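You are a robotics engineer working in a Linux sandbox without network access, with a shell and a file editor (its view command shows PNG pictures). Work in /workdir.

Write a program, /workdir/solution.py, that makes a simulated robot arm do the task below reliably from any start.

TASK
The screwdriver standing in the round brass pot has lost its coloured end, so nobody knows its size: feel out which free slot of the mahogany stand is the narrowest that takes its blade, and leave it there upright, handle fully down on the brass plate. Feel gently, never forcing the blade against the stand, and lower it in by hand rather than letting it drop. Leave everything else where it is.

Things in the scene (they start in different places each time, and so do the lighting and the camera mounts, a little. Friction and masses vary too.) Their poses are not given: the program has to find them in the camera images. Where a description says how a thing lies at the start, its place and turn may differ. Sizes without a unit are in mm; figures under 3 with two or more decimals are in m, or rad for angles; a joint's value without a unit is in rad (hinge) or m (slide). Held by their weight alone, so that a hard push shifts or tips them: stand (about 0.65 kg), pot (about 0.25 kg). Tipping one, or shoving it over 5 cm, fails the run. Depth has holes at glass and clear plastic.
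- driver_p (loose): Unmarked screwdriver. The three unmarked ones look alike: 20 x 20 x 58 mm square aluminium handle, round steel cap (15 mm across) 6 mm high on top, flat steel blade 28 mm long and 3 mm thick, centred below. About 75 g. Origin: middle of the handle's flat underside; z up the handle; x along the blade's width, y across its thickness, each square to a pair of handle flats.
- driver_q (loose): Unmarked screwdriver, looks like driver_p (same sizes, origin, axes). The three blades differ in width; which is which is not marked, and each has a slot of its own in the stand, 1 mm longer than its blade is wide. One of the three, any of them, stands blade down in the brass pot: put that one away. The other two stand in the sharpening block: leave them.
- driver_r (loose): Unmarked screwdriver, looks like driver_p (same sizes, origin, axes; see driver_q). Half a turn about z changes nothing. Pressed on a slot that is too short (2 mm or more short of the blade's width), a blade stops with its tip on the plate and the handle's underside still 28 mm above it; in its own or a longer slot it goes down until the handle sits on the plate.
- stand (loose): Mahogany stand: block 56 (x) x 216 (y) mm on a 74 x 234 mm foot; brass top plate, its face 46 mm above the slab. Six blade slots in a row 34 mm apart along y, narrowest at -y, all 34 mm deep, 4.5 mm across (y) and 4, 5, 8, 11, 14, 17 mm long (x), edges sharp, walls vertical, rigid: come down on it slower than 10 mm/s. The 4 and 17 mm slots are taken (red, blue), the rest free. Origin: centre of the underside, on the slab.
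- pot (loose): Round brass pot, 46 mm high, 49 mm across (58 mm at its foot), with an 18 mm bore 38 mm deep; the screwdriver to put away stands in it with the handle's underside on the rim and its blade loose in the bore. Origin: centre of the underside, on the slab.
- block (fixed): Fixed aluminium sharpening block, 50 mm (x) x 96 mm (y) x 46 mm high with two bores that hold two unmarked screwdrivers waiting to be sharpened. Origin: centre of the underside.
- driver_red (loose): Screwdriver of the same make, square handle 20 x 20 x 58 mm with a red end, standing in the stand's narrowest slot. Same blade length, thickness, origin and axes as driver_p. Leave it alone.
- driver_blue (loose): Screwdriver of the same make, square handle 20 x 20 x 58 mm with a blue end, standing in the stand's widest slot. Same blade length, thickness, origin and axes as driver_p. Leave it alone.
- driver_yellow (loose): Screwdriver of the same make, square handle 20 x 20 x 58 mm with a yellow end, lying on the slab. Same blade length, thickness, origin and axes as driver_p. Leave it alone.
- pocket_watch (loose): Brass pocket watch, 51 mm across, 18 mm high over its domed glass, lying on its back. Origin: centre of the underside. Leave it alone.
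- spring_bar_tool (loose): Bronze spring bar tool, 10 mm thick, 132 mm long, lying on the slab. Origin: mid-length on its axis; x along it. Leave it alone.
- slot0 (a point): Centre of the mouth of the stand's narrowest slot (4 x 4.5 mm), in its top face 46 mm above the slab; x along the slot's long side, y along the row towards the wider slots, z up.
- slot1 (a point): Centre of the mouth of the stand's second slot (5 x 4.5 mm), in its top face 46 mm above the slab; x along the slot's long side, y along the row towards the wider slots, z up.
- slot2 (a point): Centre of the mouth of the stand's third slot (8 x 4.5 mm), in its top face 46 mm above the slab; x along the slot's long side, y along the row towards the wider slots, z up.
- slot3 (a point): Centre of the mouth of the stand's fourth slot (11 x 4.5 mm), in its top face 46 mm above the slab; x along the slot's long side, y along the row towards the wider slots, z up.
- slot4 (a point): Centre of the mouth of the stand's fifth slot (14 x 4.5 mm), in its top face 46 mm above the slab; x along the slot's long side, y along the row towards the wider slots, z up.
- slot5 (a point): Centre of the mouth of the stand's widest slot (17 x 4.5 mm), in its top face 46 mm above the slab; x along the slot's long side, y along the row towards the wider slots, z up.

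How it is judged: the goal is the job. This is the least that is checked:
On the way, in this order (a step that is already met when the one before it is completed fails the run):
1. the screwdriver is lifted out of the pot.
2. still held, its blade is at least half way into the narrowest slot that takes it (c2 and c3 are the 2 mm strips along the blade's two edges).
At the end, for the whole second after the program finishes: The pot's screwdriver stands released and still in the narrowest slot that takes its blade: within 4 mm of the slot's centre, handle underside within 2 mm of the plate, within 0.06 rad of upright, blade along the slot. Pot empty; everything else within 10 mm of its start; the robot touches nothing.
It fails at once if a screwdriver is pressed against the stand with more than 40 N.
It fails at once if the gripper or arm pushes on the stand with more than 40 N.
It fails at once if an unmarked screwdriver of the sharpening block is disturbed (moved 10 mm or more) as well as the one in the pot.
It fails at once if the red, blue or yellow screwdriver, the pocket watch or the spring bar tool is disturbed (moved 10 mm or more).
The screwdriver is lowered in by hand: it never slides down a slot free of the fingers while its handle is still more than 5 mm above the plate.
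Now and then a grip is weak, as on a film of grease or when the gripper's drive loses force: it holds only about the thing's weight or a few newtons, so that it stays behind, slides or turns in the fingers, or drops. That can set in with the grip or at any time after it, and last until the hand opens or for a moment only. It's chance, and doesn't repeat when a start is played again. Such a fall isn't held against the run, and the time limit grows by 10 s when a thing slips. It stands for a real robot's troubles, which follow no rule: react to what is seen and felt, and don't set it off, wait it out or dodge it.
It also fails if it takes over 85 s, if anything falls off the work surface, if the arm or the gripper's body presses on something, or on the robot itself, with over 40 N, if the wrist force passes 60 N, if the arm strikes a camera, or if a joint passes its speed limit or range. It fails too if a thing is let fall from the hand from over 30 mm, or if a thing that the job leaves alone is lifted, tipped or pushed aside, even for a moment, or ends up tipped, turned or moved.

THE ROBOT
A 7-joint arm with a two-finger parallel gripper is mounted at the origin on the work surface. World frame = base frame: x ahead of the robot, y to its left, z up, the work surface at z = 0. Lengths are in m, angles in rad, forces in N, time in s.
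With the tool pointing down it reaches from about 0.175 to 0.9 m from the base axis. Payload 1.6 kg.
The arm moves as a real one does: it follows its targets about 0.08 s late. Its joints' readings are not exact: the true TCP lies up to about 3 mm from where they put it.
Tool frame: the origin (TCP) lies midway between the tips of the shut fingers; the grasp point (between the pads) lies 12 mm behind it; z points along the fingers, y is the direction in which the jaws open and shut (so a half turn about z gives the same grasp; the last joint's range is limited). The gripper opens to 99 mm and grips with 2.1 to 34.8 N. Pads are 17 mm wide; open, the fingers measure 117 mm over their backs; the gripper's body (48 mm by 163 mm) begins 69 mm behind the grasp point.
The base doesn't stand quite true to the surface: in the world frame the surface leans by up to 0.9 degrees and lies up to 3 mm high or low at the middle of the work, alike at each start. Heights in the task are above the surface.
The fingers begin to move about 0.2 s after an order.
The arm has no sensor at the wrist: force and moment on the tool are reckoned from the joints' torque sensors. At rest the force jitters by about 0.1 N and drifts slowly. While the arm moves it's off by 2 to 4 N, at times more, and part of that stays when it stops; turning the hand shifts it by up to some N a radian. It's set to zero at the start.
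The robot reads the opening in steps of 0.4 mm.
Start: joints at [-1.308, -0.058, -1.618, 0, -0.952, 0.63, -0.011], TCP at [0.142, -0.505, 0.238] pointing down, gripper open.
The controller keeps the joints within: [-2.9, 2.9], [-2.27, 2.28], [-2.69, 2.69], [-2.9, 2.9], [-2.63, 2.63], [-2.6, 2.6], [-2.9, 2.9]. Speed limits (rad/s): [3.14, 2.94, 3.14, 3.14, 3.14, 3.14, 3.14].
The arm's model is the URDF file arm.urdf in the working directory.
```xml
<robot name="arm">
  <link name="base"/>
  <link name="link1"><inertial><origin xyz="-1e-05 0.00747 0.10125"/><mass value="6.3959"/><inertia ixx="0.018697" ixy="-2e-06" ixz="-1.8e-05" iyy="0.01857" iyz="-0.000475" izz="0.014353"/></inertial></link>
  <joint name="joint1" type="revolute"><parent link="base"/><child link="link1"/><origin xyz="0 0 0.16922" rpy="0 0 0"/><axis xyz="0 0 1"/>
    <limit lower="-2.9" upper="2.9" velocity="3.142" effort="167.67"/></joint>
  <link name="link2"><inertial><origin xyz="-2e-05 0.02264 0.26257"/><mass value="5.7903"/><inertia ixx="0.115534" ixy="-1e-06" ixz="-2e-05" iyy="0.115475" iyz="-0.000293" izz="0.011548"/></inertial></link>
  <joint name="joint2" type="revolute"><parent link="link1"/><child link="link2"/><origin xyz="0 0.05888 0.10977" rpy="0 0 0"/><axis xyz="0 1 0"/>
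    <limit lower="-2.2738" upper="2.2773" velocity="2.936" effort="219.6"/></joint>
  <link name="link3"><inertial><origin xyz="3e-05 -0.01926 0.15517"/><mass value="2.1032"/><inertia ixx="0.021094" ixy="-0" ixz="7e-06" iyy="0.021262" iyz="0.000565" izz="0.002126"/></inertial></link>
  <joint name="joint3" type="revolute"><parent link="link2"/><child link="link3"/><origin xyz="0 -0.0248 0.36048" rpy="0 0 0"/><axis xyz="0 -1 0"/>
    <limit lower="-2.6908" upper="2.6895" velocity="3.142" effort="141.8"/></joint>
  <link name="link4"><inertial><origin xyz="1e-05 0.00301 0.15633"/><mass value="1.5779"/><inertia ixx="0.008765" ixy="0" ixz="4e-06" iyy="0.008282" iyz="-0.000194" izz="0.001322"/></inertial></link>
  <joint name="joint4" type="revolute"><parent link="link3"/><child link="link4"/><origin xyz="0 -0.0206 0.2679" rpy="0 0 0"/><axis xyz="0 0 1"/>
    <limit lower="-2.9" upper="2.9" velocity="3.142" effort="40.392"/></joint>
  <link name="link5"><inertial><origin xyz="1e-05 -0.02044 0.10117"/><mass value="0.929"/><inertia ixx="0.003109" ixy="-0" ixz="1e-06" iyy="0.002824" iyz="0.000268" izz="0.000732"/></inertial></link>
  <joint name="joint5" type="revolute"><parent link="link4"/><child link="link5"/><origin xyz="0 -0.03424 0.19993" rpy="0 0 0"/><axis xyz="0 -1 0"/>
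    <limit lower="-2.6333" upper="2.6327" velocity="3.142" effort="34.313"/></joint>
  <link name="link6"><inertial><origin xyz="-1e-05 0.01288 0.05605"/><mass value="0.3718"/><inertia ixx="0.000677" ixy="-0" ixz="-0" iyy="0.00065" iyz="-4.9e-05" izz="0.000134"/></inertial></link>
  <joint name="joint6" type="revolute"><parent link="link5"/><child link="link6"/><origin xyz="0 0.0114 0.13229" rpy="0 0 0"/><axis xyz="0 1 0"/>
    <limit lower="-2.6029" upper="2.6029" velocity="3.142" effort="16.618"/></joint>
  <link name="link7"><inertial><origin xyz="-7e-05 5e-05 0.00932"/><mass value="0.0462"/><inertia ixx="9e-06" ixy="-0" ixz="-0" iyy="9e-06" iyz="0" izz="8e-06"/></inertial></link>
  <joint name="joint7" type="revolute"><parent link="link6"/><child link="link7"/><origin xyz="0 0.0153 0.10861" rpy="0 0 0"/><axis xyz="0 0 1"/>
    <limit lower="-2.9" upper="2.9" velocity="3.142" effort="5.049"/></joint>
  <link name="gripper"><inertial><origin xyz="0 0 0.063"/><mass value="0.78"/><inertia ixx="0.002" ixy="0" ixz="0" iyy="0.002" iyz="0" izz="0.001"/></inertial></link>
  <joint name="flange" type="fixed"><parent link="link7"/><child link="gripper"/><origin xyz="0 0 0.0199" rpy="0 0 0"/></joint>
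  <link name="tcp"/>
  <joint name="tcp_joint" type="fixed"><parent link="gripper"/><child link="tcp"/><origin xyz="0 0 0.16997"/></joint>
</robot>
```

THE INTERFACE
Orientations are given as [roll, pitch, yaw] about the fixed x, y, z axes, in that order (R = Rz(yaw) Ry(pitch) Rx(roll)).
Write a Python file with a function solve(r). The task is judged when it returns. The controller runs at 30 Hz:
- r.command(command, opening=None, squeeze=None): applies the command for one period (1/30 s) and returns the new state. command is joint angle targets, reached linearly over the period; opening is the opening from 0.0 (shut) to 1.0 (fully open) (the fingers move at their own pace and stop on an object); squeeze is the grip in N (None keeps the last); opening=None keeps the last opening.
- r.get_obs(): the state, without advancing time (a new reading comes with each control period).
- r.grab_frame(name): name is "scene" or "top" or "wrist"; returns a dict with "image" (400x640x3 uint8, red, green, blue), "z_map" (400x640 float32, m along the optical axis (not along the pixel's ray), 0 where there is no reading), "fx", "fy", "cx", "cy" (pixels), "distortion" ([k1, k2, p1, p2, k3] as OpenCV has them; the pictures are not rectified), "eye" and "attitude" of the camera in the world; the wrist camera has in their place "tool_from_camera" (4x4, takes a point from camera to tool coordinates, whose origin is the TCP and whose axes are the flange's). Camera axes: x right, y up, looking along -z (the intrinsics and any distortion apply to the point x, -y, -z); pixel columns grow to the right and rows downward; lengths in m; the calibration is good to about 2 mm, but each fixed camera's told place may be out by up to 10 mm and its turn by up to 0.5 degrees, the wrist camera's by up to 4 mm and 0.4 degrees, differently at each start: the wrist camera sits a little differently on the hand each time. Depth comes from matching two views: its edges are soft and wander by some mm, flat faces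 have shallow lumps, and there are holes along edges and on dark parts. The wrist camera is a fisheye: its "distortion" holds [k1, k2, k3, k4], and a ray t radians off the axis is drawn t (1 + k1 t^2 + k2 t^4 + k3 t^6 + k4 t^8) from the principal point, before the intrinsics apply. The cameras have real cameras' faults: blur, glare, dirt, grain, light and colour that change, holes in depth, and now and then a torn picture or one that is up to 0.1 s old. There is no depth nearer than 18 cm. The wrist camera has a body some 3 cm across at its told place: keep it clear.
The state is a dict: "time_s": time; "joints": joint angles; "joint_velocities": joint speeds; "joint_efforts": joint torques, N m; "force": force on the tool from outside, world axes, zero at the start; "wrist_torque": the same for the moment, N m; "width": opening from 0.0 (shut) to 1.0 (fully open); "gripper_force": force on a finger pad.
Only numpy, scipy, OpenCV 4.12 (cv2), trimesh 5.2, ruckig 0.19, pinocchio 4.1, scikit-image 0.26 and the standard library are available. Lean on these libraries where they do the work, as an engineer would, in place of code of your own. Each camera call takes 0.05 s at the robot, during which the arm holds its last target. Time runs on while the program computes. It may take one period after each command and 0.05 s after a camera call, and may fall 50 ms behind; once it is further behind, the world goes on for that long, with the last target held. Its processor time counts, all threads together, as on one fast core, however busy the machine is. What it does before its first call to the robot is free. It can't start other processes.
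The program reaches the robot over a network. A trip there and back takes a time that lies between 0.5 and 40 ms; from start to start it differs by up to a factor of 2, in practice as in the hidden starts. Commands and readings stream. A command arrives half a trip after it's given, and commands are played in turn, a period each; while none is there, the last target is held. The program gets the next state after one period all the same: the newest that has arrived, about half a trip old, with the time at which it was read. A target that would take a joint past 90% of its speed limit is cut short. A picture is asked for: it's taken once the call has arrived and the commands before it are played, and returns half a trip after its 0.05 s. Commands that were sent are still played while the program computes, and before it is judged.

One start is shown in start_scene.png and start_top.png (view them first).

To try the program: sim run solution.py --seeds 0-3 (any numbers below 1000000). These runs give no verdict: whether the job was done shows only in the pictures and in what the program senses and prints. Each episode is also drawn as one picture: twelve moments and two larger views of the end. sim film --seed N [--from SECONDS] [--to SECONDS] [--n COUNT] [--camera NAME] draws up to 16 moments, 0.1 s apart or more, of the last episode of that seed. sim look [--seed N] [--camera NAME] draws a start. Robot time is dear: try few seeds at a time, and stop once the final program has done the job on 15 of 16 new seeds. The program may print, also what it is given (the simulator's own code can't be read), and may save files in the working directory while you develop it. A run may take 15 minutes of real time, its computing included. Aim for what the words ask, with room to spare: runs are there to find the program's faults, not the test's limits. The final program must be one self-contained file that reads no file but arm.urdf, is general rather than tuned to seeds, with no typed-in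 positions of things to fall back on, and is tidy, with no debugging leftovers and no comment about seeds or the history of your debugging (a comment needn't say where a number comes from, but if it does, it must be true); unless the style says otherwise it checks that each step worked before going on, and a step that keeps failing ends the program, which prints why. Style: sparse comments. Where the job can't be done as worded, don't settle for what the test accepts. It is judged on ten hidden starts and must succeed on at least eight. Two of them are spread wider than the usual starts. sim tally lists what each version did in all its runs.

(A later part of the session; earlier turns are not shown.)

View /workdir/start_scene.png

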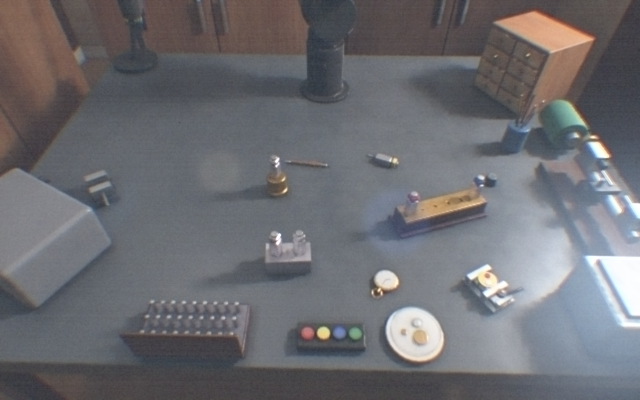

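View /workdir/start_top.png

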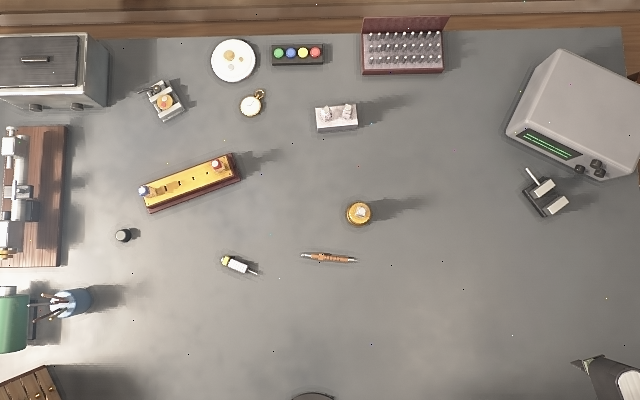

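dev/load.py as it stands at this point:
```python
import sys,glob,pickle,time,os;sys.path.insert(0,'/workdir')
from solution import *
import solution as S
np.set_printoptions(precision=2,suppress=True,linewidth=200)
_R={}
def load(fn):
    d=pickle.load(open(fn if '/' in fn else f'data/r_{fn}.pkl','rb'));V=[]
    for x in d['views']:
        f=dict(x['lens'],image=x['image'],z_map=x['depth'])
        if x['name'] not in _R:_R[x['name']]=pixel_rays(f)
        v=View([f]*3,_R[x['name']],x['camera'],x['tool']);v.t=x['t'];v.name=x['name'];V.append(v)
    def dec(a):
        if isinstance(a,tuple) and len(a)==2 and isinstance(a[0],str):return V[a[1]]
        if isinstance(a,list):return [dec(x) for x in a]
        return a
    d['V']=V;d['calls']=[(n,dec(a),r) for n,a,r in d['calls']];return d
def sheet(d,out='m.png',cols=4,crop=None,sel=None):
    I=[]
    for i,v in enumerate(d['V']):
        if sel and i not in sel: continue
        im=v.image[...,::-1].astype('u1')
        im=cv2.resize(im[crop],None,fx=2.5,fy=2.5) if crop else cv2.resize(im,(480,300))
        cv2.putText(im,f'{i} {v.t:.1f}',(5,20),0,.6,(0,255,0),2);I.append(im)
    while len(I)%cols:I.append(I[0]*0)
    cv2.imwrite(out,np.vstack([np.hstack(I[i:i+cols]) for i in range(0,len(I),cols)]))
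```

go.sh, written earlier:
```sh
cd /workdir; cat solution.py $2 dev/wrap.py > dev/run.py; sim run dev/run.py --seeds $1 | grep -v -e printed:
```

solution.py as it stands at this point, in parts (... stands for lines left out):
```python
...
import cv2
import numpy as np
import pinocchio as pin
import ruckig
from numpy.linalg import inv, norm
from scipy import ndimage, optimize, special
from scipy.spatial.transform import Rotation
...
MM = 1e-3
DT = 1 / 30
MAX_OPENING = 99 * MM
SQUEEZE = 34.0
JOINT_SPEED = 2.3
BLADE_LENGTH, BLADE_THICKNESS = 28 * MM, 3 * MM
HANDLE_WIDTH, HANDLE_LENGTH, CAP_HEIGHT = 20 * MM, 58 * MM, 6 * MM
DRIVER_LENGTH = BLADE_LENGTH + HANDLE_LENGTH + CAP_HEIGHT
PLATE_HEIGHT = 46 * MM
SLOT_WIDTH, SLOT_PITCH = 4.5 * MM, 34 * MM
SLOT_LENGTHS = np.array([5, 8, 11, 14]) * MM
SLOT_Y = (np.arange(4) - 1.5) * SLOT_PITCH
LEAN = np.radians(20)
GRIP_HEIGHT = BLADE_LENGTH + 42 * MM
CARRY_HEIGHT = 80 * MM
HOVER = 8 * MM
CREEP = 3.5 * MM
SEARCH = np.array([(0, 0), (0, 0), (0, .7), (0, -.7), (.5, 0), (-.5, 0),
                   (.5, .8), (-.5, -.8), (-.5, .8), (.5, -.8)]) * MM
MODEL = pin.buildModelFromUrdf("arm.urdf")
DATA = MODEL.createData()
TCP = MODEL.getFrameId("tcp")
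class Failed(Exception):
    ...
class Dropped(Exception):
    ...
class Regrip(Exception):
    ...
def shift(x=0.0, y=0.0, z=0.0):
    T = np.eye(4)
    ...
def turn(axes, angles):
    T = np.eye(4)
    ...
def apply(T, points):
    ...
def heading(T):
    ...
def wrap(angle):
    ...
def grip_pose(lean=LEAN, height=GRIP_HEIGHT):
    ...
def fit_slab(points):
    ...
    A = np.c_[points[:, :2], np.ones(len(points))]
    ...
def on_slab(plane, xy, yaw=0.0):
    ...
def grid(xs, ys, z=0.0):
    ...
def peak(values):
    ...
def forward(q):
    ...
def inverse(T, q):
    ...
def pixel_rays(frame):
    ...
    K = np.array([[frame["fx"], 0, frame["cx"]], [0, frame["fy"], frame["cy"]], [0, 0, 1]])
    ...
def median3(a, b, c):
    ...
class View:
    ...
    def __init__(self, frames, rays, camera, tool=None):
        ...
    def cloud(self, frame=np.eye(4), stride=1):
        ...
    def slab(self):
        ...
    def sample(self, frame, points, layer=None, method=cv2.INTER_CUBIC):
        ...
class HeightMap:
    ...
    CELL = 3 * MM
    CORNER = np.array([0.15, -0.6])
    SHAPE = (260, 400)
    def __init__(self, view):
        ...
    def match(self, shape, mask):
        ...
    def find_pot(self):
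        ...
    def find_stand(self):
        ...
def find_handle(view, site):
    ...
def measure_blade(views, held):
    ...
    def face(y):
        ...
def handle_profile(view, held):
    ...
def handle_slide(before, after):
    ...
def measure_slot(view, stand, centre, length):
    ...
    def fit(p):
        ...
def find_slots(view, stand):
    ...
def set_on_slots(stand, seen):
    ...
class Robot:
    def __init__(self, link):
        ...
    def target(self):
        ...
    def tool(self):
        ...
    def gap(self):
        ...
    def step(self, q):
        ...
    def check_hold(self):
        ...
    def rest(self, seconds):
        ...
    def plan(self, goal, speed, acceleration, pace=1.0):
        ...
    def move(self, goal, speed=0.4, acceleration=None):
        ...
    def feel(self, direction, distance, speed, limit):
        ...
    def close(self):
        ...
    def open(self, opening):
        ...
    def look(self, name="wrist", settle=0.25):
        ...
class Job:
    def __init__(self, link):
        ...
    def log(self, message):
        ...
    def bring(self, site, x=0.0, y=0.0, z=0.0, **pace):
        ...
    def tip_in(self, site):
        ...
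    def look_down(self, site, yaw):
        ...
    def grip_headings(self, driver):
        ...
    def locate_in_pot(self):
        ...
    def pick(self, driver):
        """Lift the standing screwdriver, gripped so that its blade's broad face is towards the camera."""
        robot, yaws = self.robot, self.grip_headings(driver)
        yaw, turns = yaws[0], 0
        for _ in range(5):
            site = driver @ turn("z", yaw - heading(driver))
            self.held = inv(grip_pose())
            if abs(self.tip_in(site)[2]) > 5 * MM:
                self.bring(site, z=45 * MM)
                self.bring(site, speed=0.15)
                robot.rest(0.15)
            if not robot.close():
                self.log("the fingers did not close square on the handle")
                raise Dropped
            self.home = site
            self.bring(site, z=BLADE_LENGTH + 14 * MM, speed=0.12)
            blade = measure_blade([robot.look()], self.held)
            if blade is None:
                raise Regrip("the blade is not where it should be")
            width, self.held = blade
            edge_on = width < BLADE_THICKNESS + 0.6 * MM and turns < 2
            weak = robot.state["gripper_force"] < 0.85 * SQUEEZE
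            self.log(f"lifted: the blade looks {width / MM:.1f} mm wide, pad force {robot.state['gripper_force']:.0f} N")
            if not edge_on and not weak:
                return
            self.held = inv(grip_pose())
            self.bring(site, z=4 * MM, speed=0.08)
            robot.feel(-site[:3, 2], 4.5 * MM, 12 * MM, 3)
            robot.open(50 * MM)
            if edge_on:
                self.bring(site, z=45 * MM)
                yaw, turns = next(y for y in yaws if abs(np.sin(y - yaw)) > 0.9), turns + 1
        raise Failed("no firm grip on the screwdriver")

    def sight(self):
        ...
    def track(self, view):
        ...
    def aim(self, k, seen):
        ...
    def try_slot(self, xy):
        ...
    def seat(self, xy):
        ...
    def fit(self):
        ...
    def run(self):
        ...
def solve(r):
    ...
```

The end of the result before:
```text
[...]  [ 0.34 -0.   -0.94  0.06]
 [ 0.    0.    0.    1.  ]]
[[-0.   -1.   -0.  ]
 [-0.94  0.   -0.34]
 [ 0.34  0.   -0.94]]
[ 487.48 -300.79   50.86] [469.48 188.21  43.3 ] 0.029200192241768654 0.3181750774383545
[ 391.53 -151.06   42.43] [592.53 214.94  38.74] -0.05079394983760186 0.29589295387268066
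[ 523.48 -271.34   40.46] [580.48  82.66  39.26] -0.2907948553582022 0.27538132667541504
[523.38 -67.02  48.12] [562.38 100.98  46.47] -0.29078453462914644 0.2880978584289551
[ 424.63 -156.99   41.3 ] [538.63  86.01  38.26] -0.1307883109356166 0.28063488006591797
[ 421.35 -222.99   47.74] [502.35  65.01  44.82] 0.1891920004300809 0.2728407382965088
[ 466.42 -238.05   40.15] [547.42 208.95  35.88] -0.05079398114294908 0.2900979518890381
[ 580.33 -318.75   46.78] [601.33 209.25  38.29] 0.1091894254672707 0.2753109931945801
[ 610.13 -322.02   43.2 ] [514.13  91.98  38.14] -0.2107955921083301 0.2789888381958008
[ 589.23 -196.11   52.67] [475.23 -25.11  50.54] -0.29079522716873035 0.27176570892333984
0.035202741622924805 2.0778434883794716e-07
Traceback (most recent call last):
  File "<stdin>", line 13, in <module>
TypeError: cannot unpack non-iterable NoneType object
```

```bash
cd /workdir; sed -i 's/self.bring(site, z=BLADE_LENGTH + 14 \* MM, speed=0.12)/self.bring(site, z=BLADE_LENGTH + 45 * MM, speed=0.15)/' solution.py
cat > dev/t1.py <<'E'
import sys;sys.path.insert(0,'dev')
from load import *
for fn in sorted(glob.glob('data/e2_*')):
    d=pickle.load(open(fn,'rb'));F={f['name']:f for f in d['fr']};R=pixel_rays(F['pot'])
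    V={n:View([f]*3,R,f['T']@f['tool_from_camera'],f['T']) for n,f in F.items()}
    held=inv(grip_pose(LEAN,.063))
    for ns in(['lift2'],['lift2','lift','high']):
        t=time.time();w,h=measure_blade([V[n] for n in ns],held);print(ns,w*1e3,(inv(held)@h)[:3,3]*1e3,time.time()-t)
    h=held@shift((inv(held)@h)[0,3])
    P={n:handle_profile(V[n],h) for n in('lift2','high','s1_20','s1_7','side','touch','off')}
    print([(n,np.round(np.array(handle_slide(P['high'],p))*[1e3,1],2)) for n,p in P.items()])
E
python dev/t1.py
```

```text
['lift2'] 3.3465185 [ 0.23 -2.89 -8.94] 0.03747725486755371
['lift2', 'lift', 'high'] 3.0397425 [ 0.09 -2.89 -9.7 ] 0.03848600387573242
[('lift2', array([-0.08,  0.9 ])), ('high', array([-0.,  1.])), ('s1_20', array([0.05, 0.95])), ('s1_7', array([-0.01,  0.92])), ('side', array([0.05, 0.99])), ('touch', array([6.34, 0.98])), ('off', array([6.35, 0.98]))]
['lift2'] 3.5443964 [ 0.52 -3.34 -7.  ] 0.017632007598876953
['lift2', 'lift', 'high'] 3.3724184 [ 0.37 -3.34 -7.2 ] 0.029155254364013672
[('lift2', array([-9.06,  0.51])), ('high', array([-0.,  1.])), ('s1_20', array([0.06, 0.89])), ('s1_7', array([0.04, 0.91])), ('side', array([0.02, 0.91])), ('touch', array([0.02, 0.91])), ('off', array([0.01, 0.91]))]
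['lift2'] 3.2422335 [ 1.15 -3.25 -6.26] 0.018100261688232422
['lift2', 'lift', 'high'] 3.2569697 [ 1.11 -3.25 -6.38] 0.02884650230407715
[('lift2', array([12.29,  0.57])), ('high', array([0., 1.])), ('s1_20', array([0.08, 0.81])), ('s1_7', array([0.1, 0.8])), ('side', array([0.04, 0.96])), ('touch', array([0.85, 0.93])), ('off', array([0.86, 0.93]))]
```

```bash
cd /workdir; sed -i 's/edge_on = width < BLADE_THICKNESS + 0.6 \* MM and turns < 2/edge_on = width < 5 * MM and turns < 1/' solution.py; bash dev/go.sh 3-5
```

```text
seed 3: ran (27.08 s, 0.38 s of it while the program computed)
  peaks (forces smoothed over 0.04 s; joint_speed as a share of its limit): {'wrist_N': 28.48, 'joint_speed': 0.68}
    tag 4c188c85
      7.8 s  lifted: the blade looks 3.3 mm wide, pad force 34 N
     14.1 s  lifted: the blade looks 10.4 mm wide, pad force 34 N
     18.4 s  at the stand: the blade looks 10.7 mm wide, moved [ 0.1 -1.6 -2.3]
     20.0 s    track 0.06 0.97
     20.0 s    aim 0 [  0. -51.] [ -0.6 -50.9]
     22.8 s    track 0.01 1.00
     22.8 s    poke [ -0.6 -50.9] tip [ -0.59 -50.87  -3.35] stopped True
     22.8 s  the 5 mm slot takes the blade
     23.2 s    track 0.00 0.99
     23.2 s    seat tip [ -0.46 -51.01  -3.61] stopped True
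     23.7 s    track -0.01 1.00
     23.7 s    seat tip [ -0.3  -51.14  -3.9 ] stopped True
     24.2 s    track 0.00 1.00
     24.2 s    seat tip [ -0.18 -51.31  -4.13] stopped True
     24.8 s    track 0.06 0.97
     24.8 s    seat tip [  0.38 -51.96  -8.07] stopped True
     25.2 s    track 0.01 1.00
     25.2 s    seat tip [  0.46 -52.01  -8.3 ] stopped True
     25.8 s    track -0.00 1.00
     25.8 s    seat tip [  0.49 -52.16  -9.15] stopped True
    Traceback (most recent call last):
      File "/workdir/dev/run.py", line 709, in solve
        try: _solve(rec)
             ~~~~~~^^^^^
      File "/workdir/dev/run.py", line 675, in solve
        Job(r).run()
        ~~~~~~~~~~^^
      File "/workdir/dev/run.py", line 667, in run
        xy = self.fit()
      File "/workdir/dev/run.py", line 656, in fit
        self.seat(centre + offset)
        ~~~~~~~~~^^^^^^^^^^^^^^^^^
      File "/workdir/dev/run.py", line 642, in seat
        raise Regrip("the handle does not come down on the plate")
    program.Regrip: the handle does not come down on the plate
seed 4: ran (29.78 s, 0.38 s of it while the program computed)
  peaks (forces smoothed over 0.04 s; joint_speed as a share of its limit): {'wrist_N': 4.46, 'joint_speed': 0.7}
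    tag 6eaa68eb
      8.0 s  lifted: the blade looks 10.5 mm wide, pad force 34 N
     12.0 s  at the stand: the blade looks 12.3 mm wide, moved [-0.9  0.1  0.7]
     13.7 s    track 0.00 0.95
     13.7 s    aim 0 [  0. -51.] [ -0.65 -51.64]
     15.7 s    track 0.03 1.00
     15.7 s    poke [ -0.65 -51.64] tip [ -0.44 -51.7   -0.53] stopped True
     16.0 s  the 5 mm slot refuses the blade
     17.2 s    track -0.02 1.00
     17.2 s    aim 1 [ -0.65 -17.64] [ -0.26 -17.96]
     19.1 s    track 0.02 1.00
     19.1 s    poke [ -0.26 -17.96] tip [ -0.17 -18.01  -0.31] stopped True
     19.5 s  the 8 mm slot refuses the blade
     20.6 s    track -0.03 0.99
     20.6 s    aim 2 [ 0.13 16.2 ] [ 0.02 15.92]
     23.5 s    track 0.01 0.99
     23.5 s    poke [ 0.02 15.92] tip [ 0.   15.93 -3.61] stopped False
     23.5 s  the 11 mm slot takes the blade
     27.4 s    track 0.25 0.77
     27.4 s    seat tip [  0.16  15.88 -27.56] stopped True
     28.5 s  done
seed 5: ran (30.08 s, 0.42 s of it while the program computed)
  peaks (forces smoothed over 0.04 s; joint_speed as a share of its limit): {'wrist_N': 5.93, 'joint_speed': 0.69}
    tag bbcb50ea
      7.6 s  lifted: the blade looks 10.6 mm wide, pad force 34 N
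     11.8 s  at the stand: the blade looks 10.5 mm wide, moved [-0.   1.4  2.5]
     13.4 s    track 0.12 0.91
     13.4 s    aim 0 [  0. -51.] [ -0.59 -51.15]
     15.8 s    track 0.01 0.99
     15.8 s    poke [ -0.59 -51.15] tip [ -0.5  -51.16  -1.95] stopped True
     16.2 s  the 5 mm slot refuses the blade
     17.4 s    track 0.01 0.99
     17.4 s    aim 1 [ -0.59 -17.15] [ -0.34 -18.19]
     19.3 s    track -0.02 0.99
     19.3 s    poke [ -0.34 -18.19] tip [ -0.25 -18.21  -0.36] stopped True
     19.7 s  the 8 mm slot refuses the blade
     20.9 s    track -0.04 0.98
     20.9 s    aim 2 [-0.1  16.33] [-0.35 15.85]
     23.7 s    track 0.03 0.99
     23.7 s    poke [-0.35 15.85] tip [-0.39 15.82 -3.56] stopped False
     23.7 s  the 11 mm slot takes the blade
     27.7 s    track 0.10 0.97
     27.7 s    seat tip [ -0.37  15.81 -27.78] stopped True
     28.8 s  done
seed 3 drawn, picture: /workdir/pics/film_18_3.png
seed 4 drawn, picture: /workdir/pics/film_18_4.png
seed 5 drawn, picture: /workdir/pics/film_18_5.png
3 run
```

```bash
cd /workdir; cat > dev/b1.py <<'E'
import sys;sys.path.insert(0,'dev')
from load import *
rows=[]
for tag in sys.argv[1:]:
    d=load(tag);I=[]
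    for n,a,r in d['calls']:
        if n=='measure_blade':
            for v in a[0]:
                c=(slice(150,250),slice(290,370));z=v.depth[c];col=cv2.applyColorMap((np.clip((z-.18)/.06,0,1)*255).astype('u1'),cv2.COLORMAP_TURBO);col[z==0]=0
                I+=[cv2.resize(v.image[c][...,::-1].astype('u1'),None,fx=3,fy=3,interpolation=cv2.INTER_CUBIC),cv2.resize(col,None,fx=3,fy=3,interpolation=0)]
    rows.append(np.hstack(I[-6:]))
cv2.imwrite('m.png',np.vstack(rows))
sheet(d,'m0.png')
E
python dev/b1.py 4c188c85 bbcb50ea 6eaa68eb
```

View /workdir/m.png

View /workdir/m0.png

View /workdir/pics/film_18_4.png

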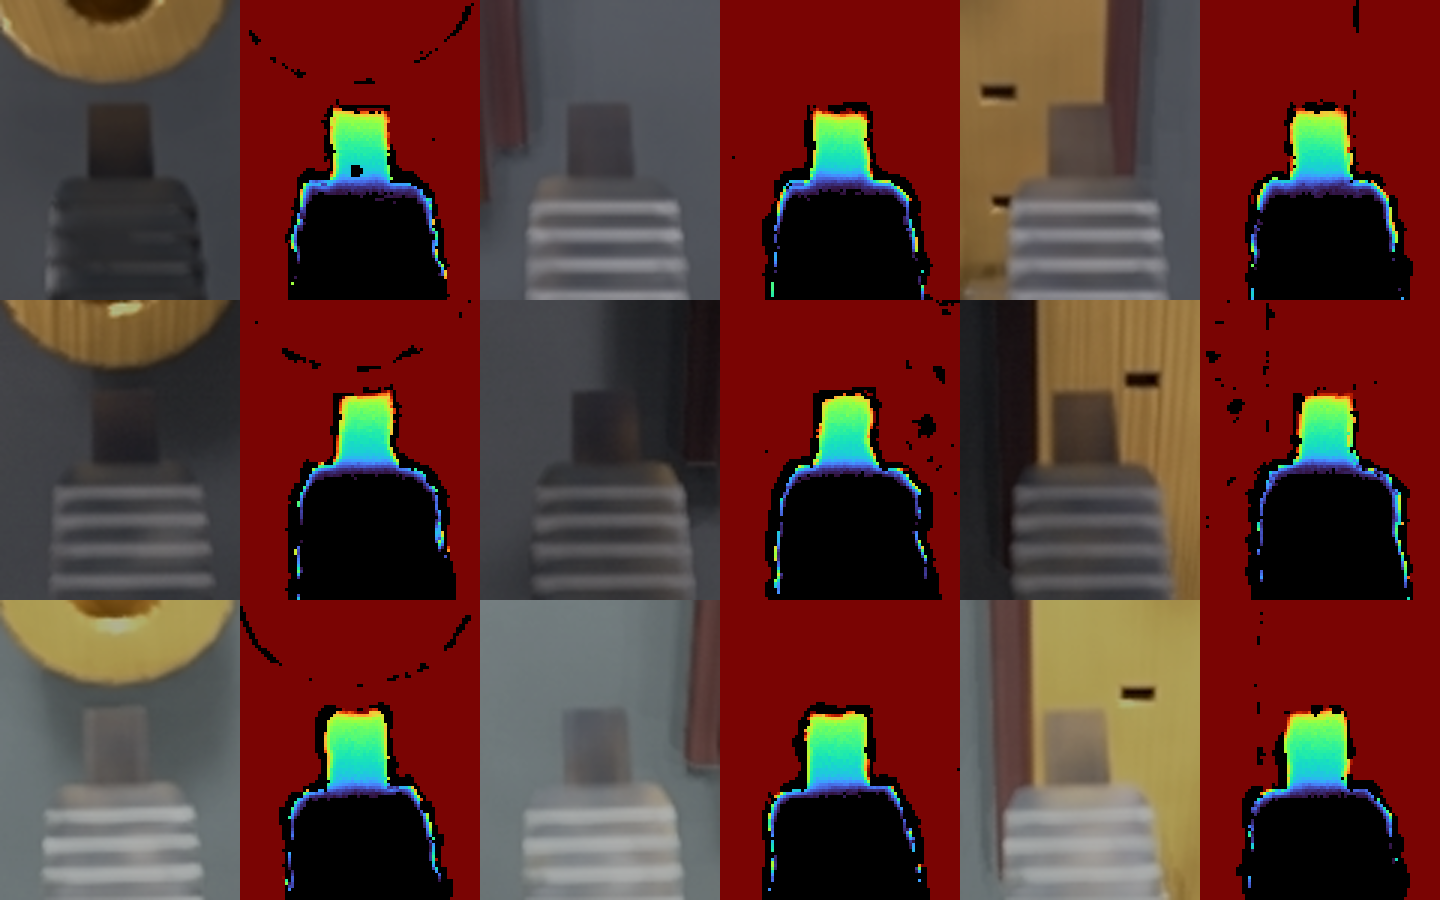

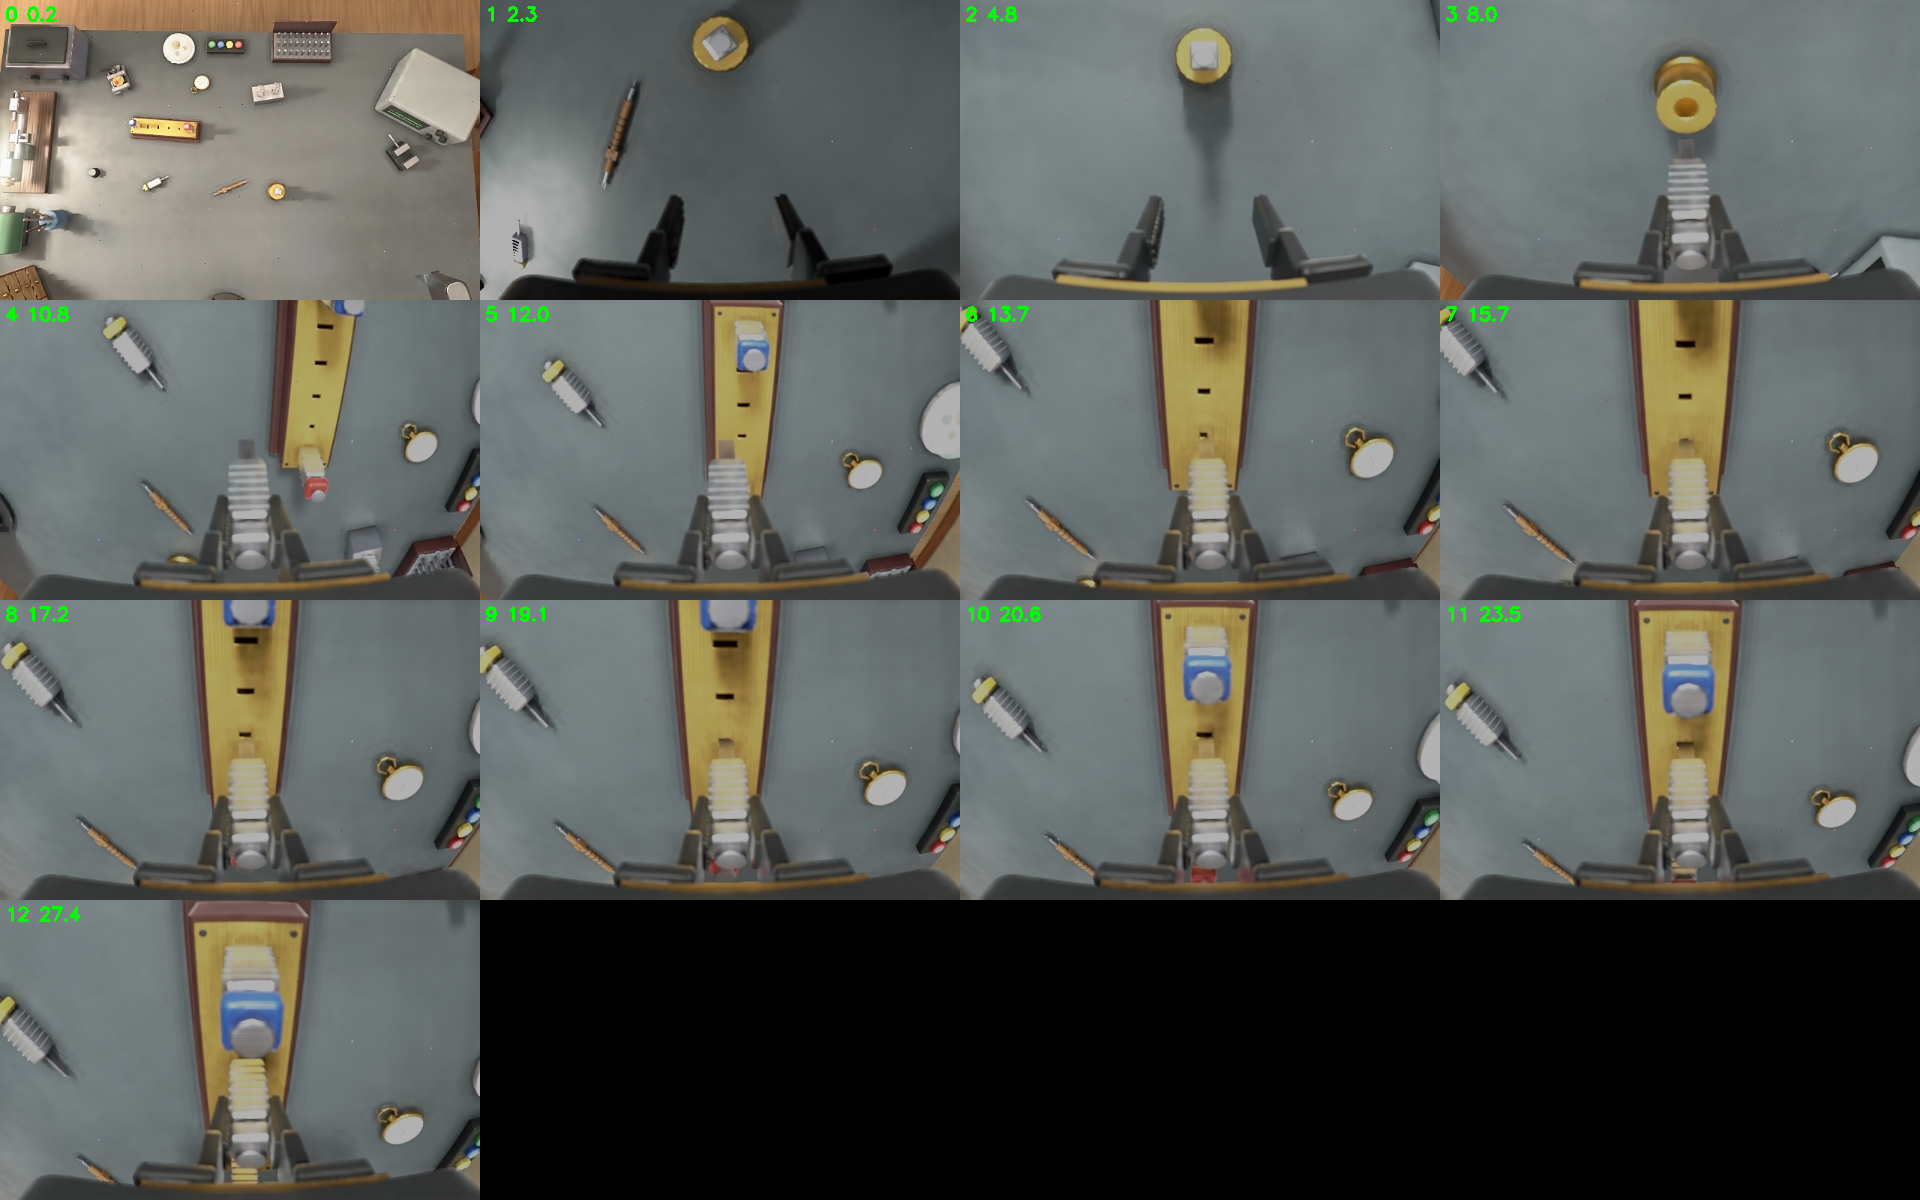

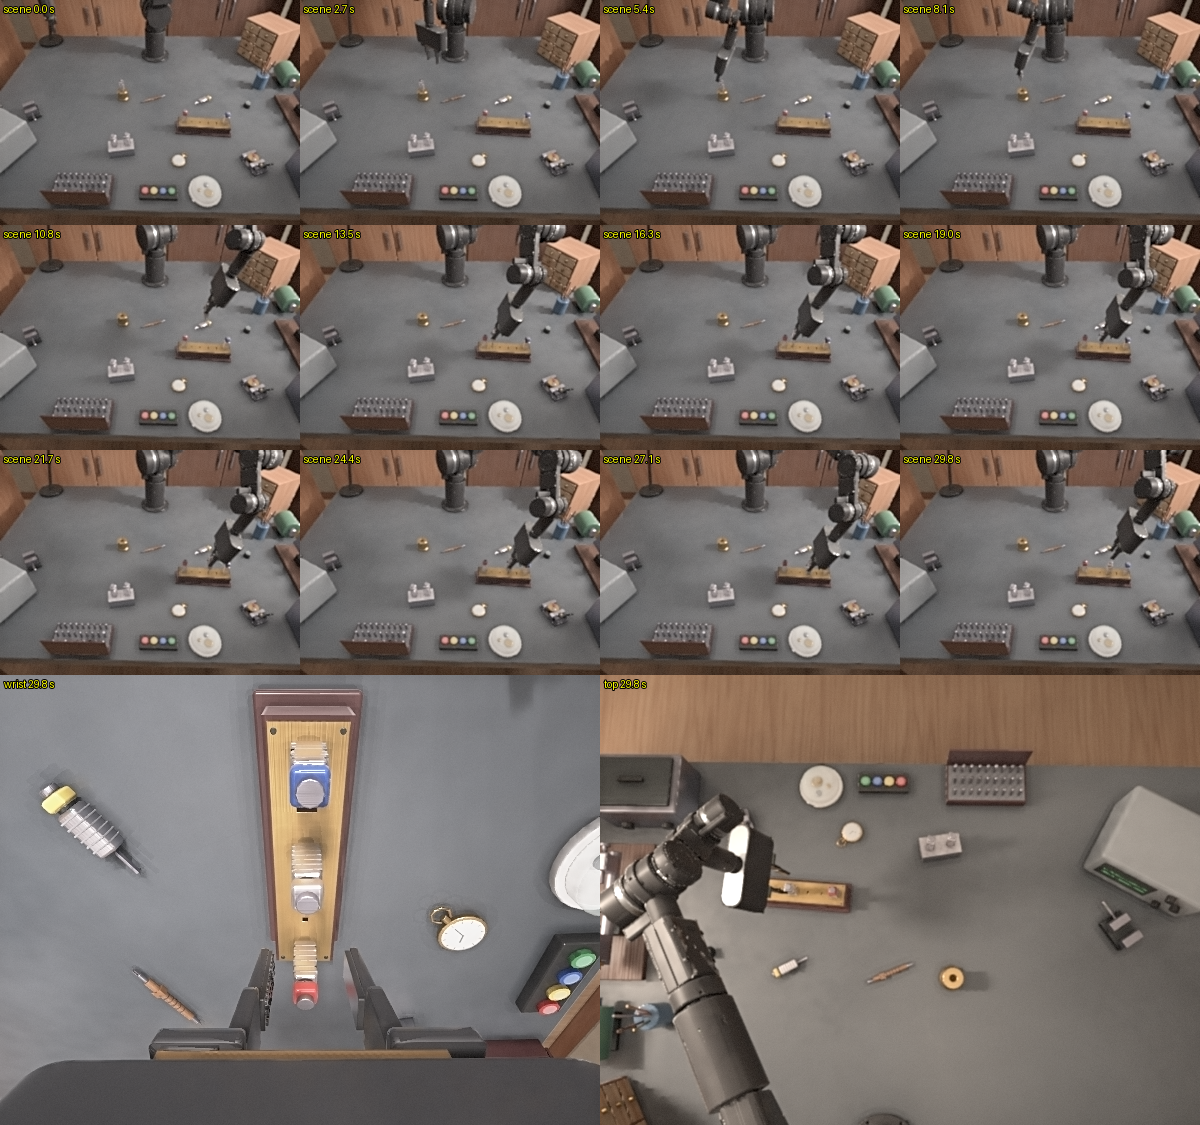

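```bash
cd /workdir; cat > dev/t2.py <<'E'
import sys;sys.path.insert(0,'dev')
from load import *
nom=inv(grip_pose())
for tag,err in(('4c188c85',-3.35),('6eaa68eb',-.53),('bbcb50ea',-1.95)):
    d=load(tag);C=[c for c in d['calls'] if c[0]=='measure_blade']
    w,h=C[-1][2];o=(inv(nom)@h)[:3,3]*1e3
    print(tag,'off nominal',o,'true y approx',o[1]-err*.75,'true z',o[2]-err)
    for v in C[-2][1][0]+C[-1][1][0]:
        P=v.cloud(v.tool@h)*1e3;P=P[(abs(P[:,0])<3)&(abs(P[:,1])<10)&(P[:,2]>2)&(P[:,2]<14)];print('   core y',np.percentile(P[:,1],[25,50,75])-1.5+o[1],len(P))
    z=np.array([forward(q)[2,3] for q,k,o in d['log']]);F=np.array([o['force'][2] for q,k,o in d['log']]);v=np.diff(z,prepend=z[0])*30e3
    for sp in(3.5,8):
        idx=[i for i in range(24,len(z)) if abs(v[i]+sp)<.2 and (abs(v[i-12:i+4]+sp)<.2).all()]
        if idx:r=np.array([F[i]-np.median(F[i-23:i-3]) for i in idx]);print('  speed',sp,len(idx),'rise sd %.2f max %.2f'%(r.std(),r.max()))
E
python dev/t2.py
```

```text
4c188c85 off nominal [ 1.33 -1.88 -5.08] true y approx 0.6341196402736267 true z -1.7322356343269427
   core y [-0.25  0.04  0.29] 102
   core y [-0.62 -0.23  0.08] 98
   core y [-0.45 -0.12  0.12] 109
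  speed 3.5 40 rise sd 0.24 max 0.83
6eaa68eb off nominal [-0.65 -0.21 -0.86] true y approx 0.19159748314020286 true z -0.332731561064714
   core y [-0.26 -0.07  0.13] 158
   core y [-0.22  0.02  0.26] 151
   core y [-0.23 -0.01  0.24] 157
  speed 3.5 84 rise sd 0.54 max 1.89
  speed 8 67 rise sd 0.43 max 0.94
bbcb50ea off nominal [-0.02 -0.5  -2.46] true y approx 0.9633197642130855 true z -0.506984445452684
   core y [-0.33 -0.05  0.22] 147
   core y [-0.43 -0.13  0.08] 154
   core y [-0.43 -0.17  0.04] 156
  speed 3.5 98 rise sd 0.42 max 1.27
  speed 8 67 rise sd 0.53 max 0.90
```

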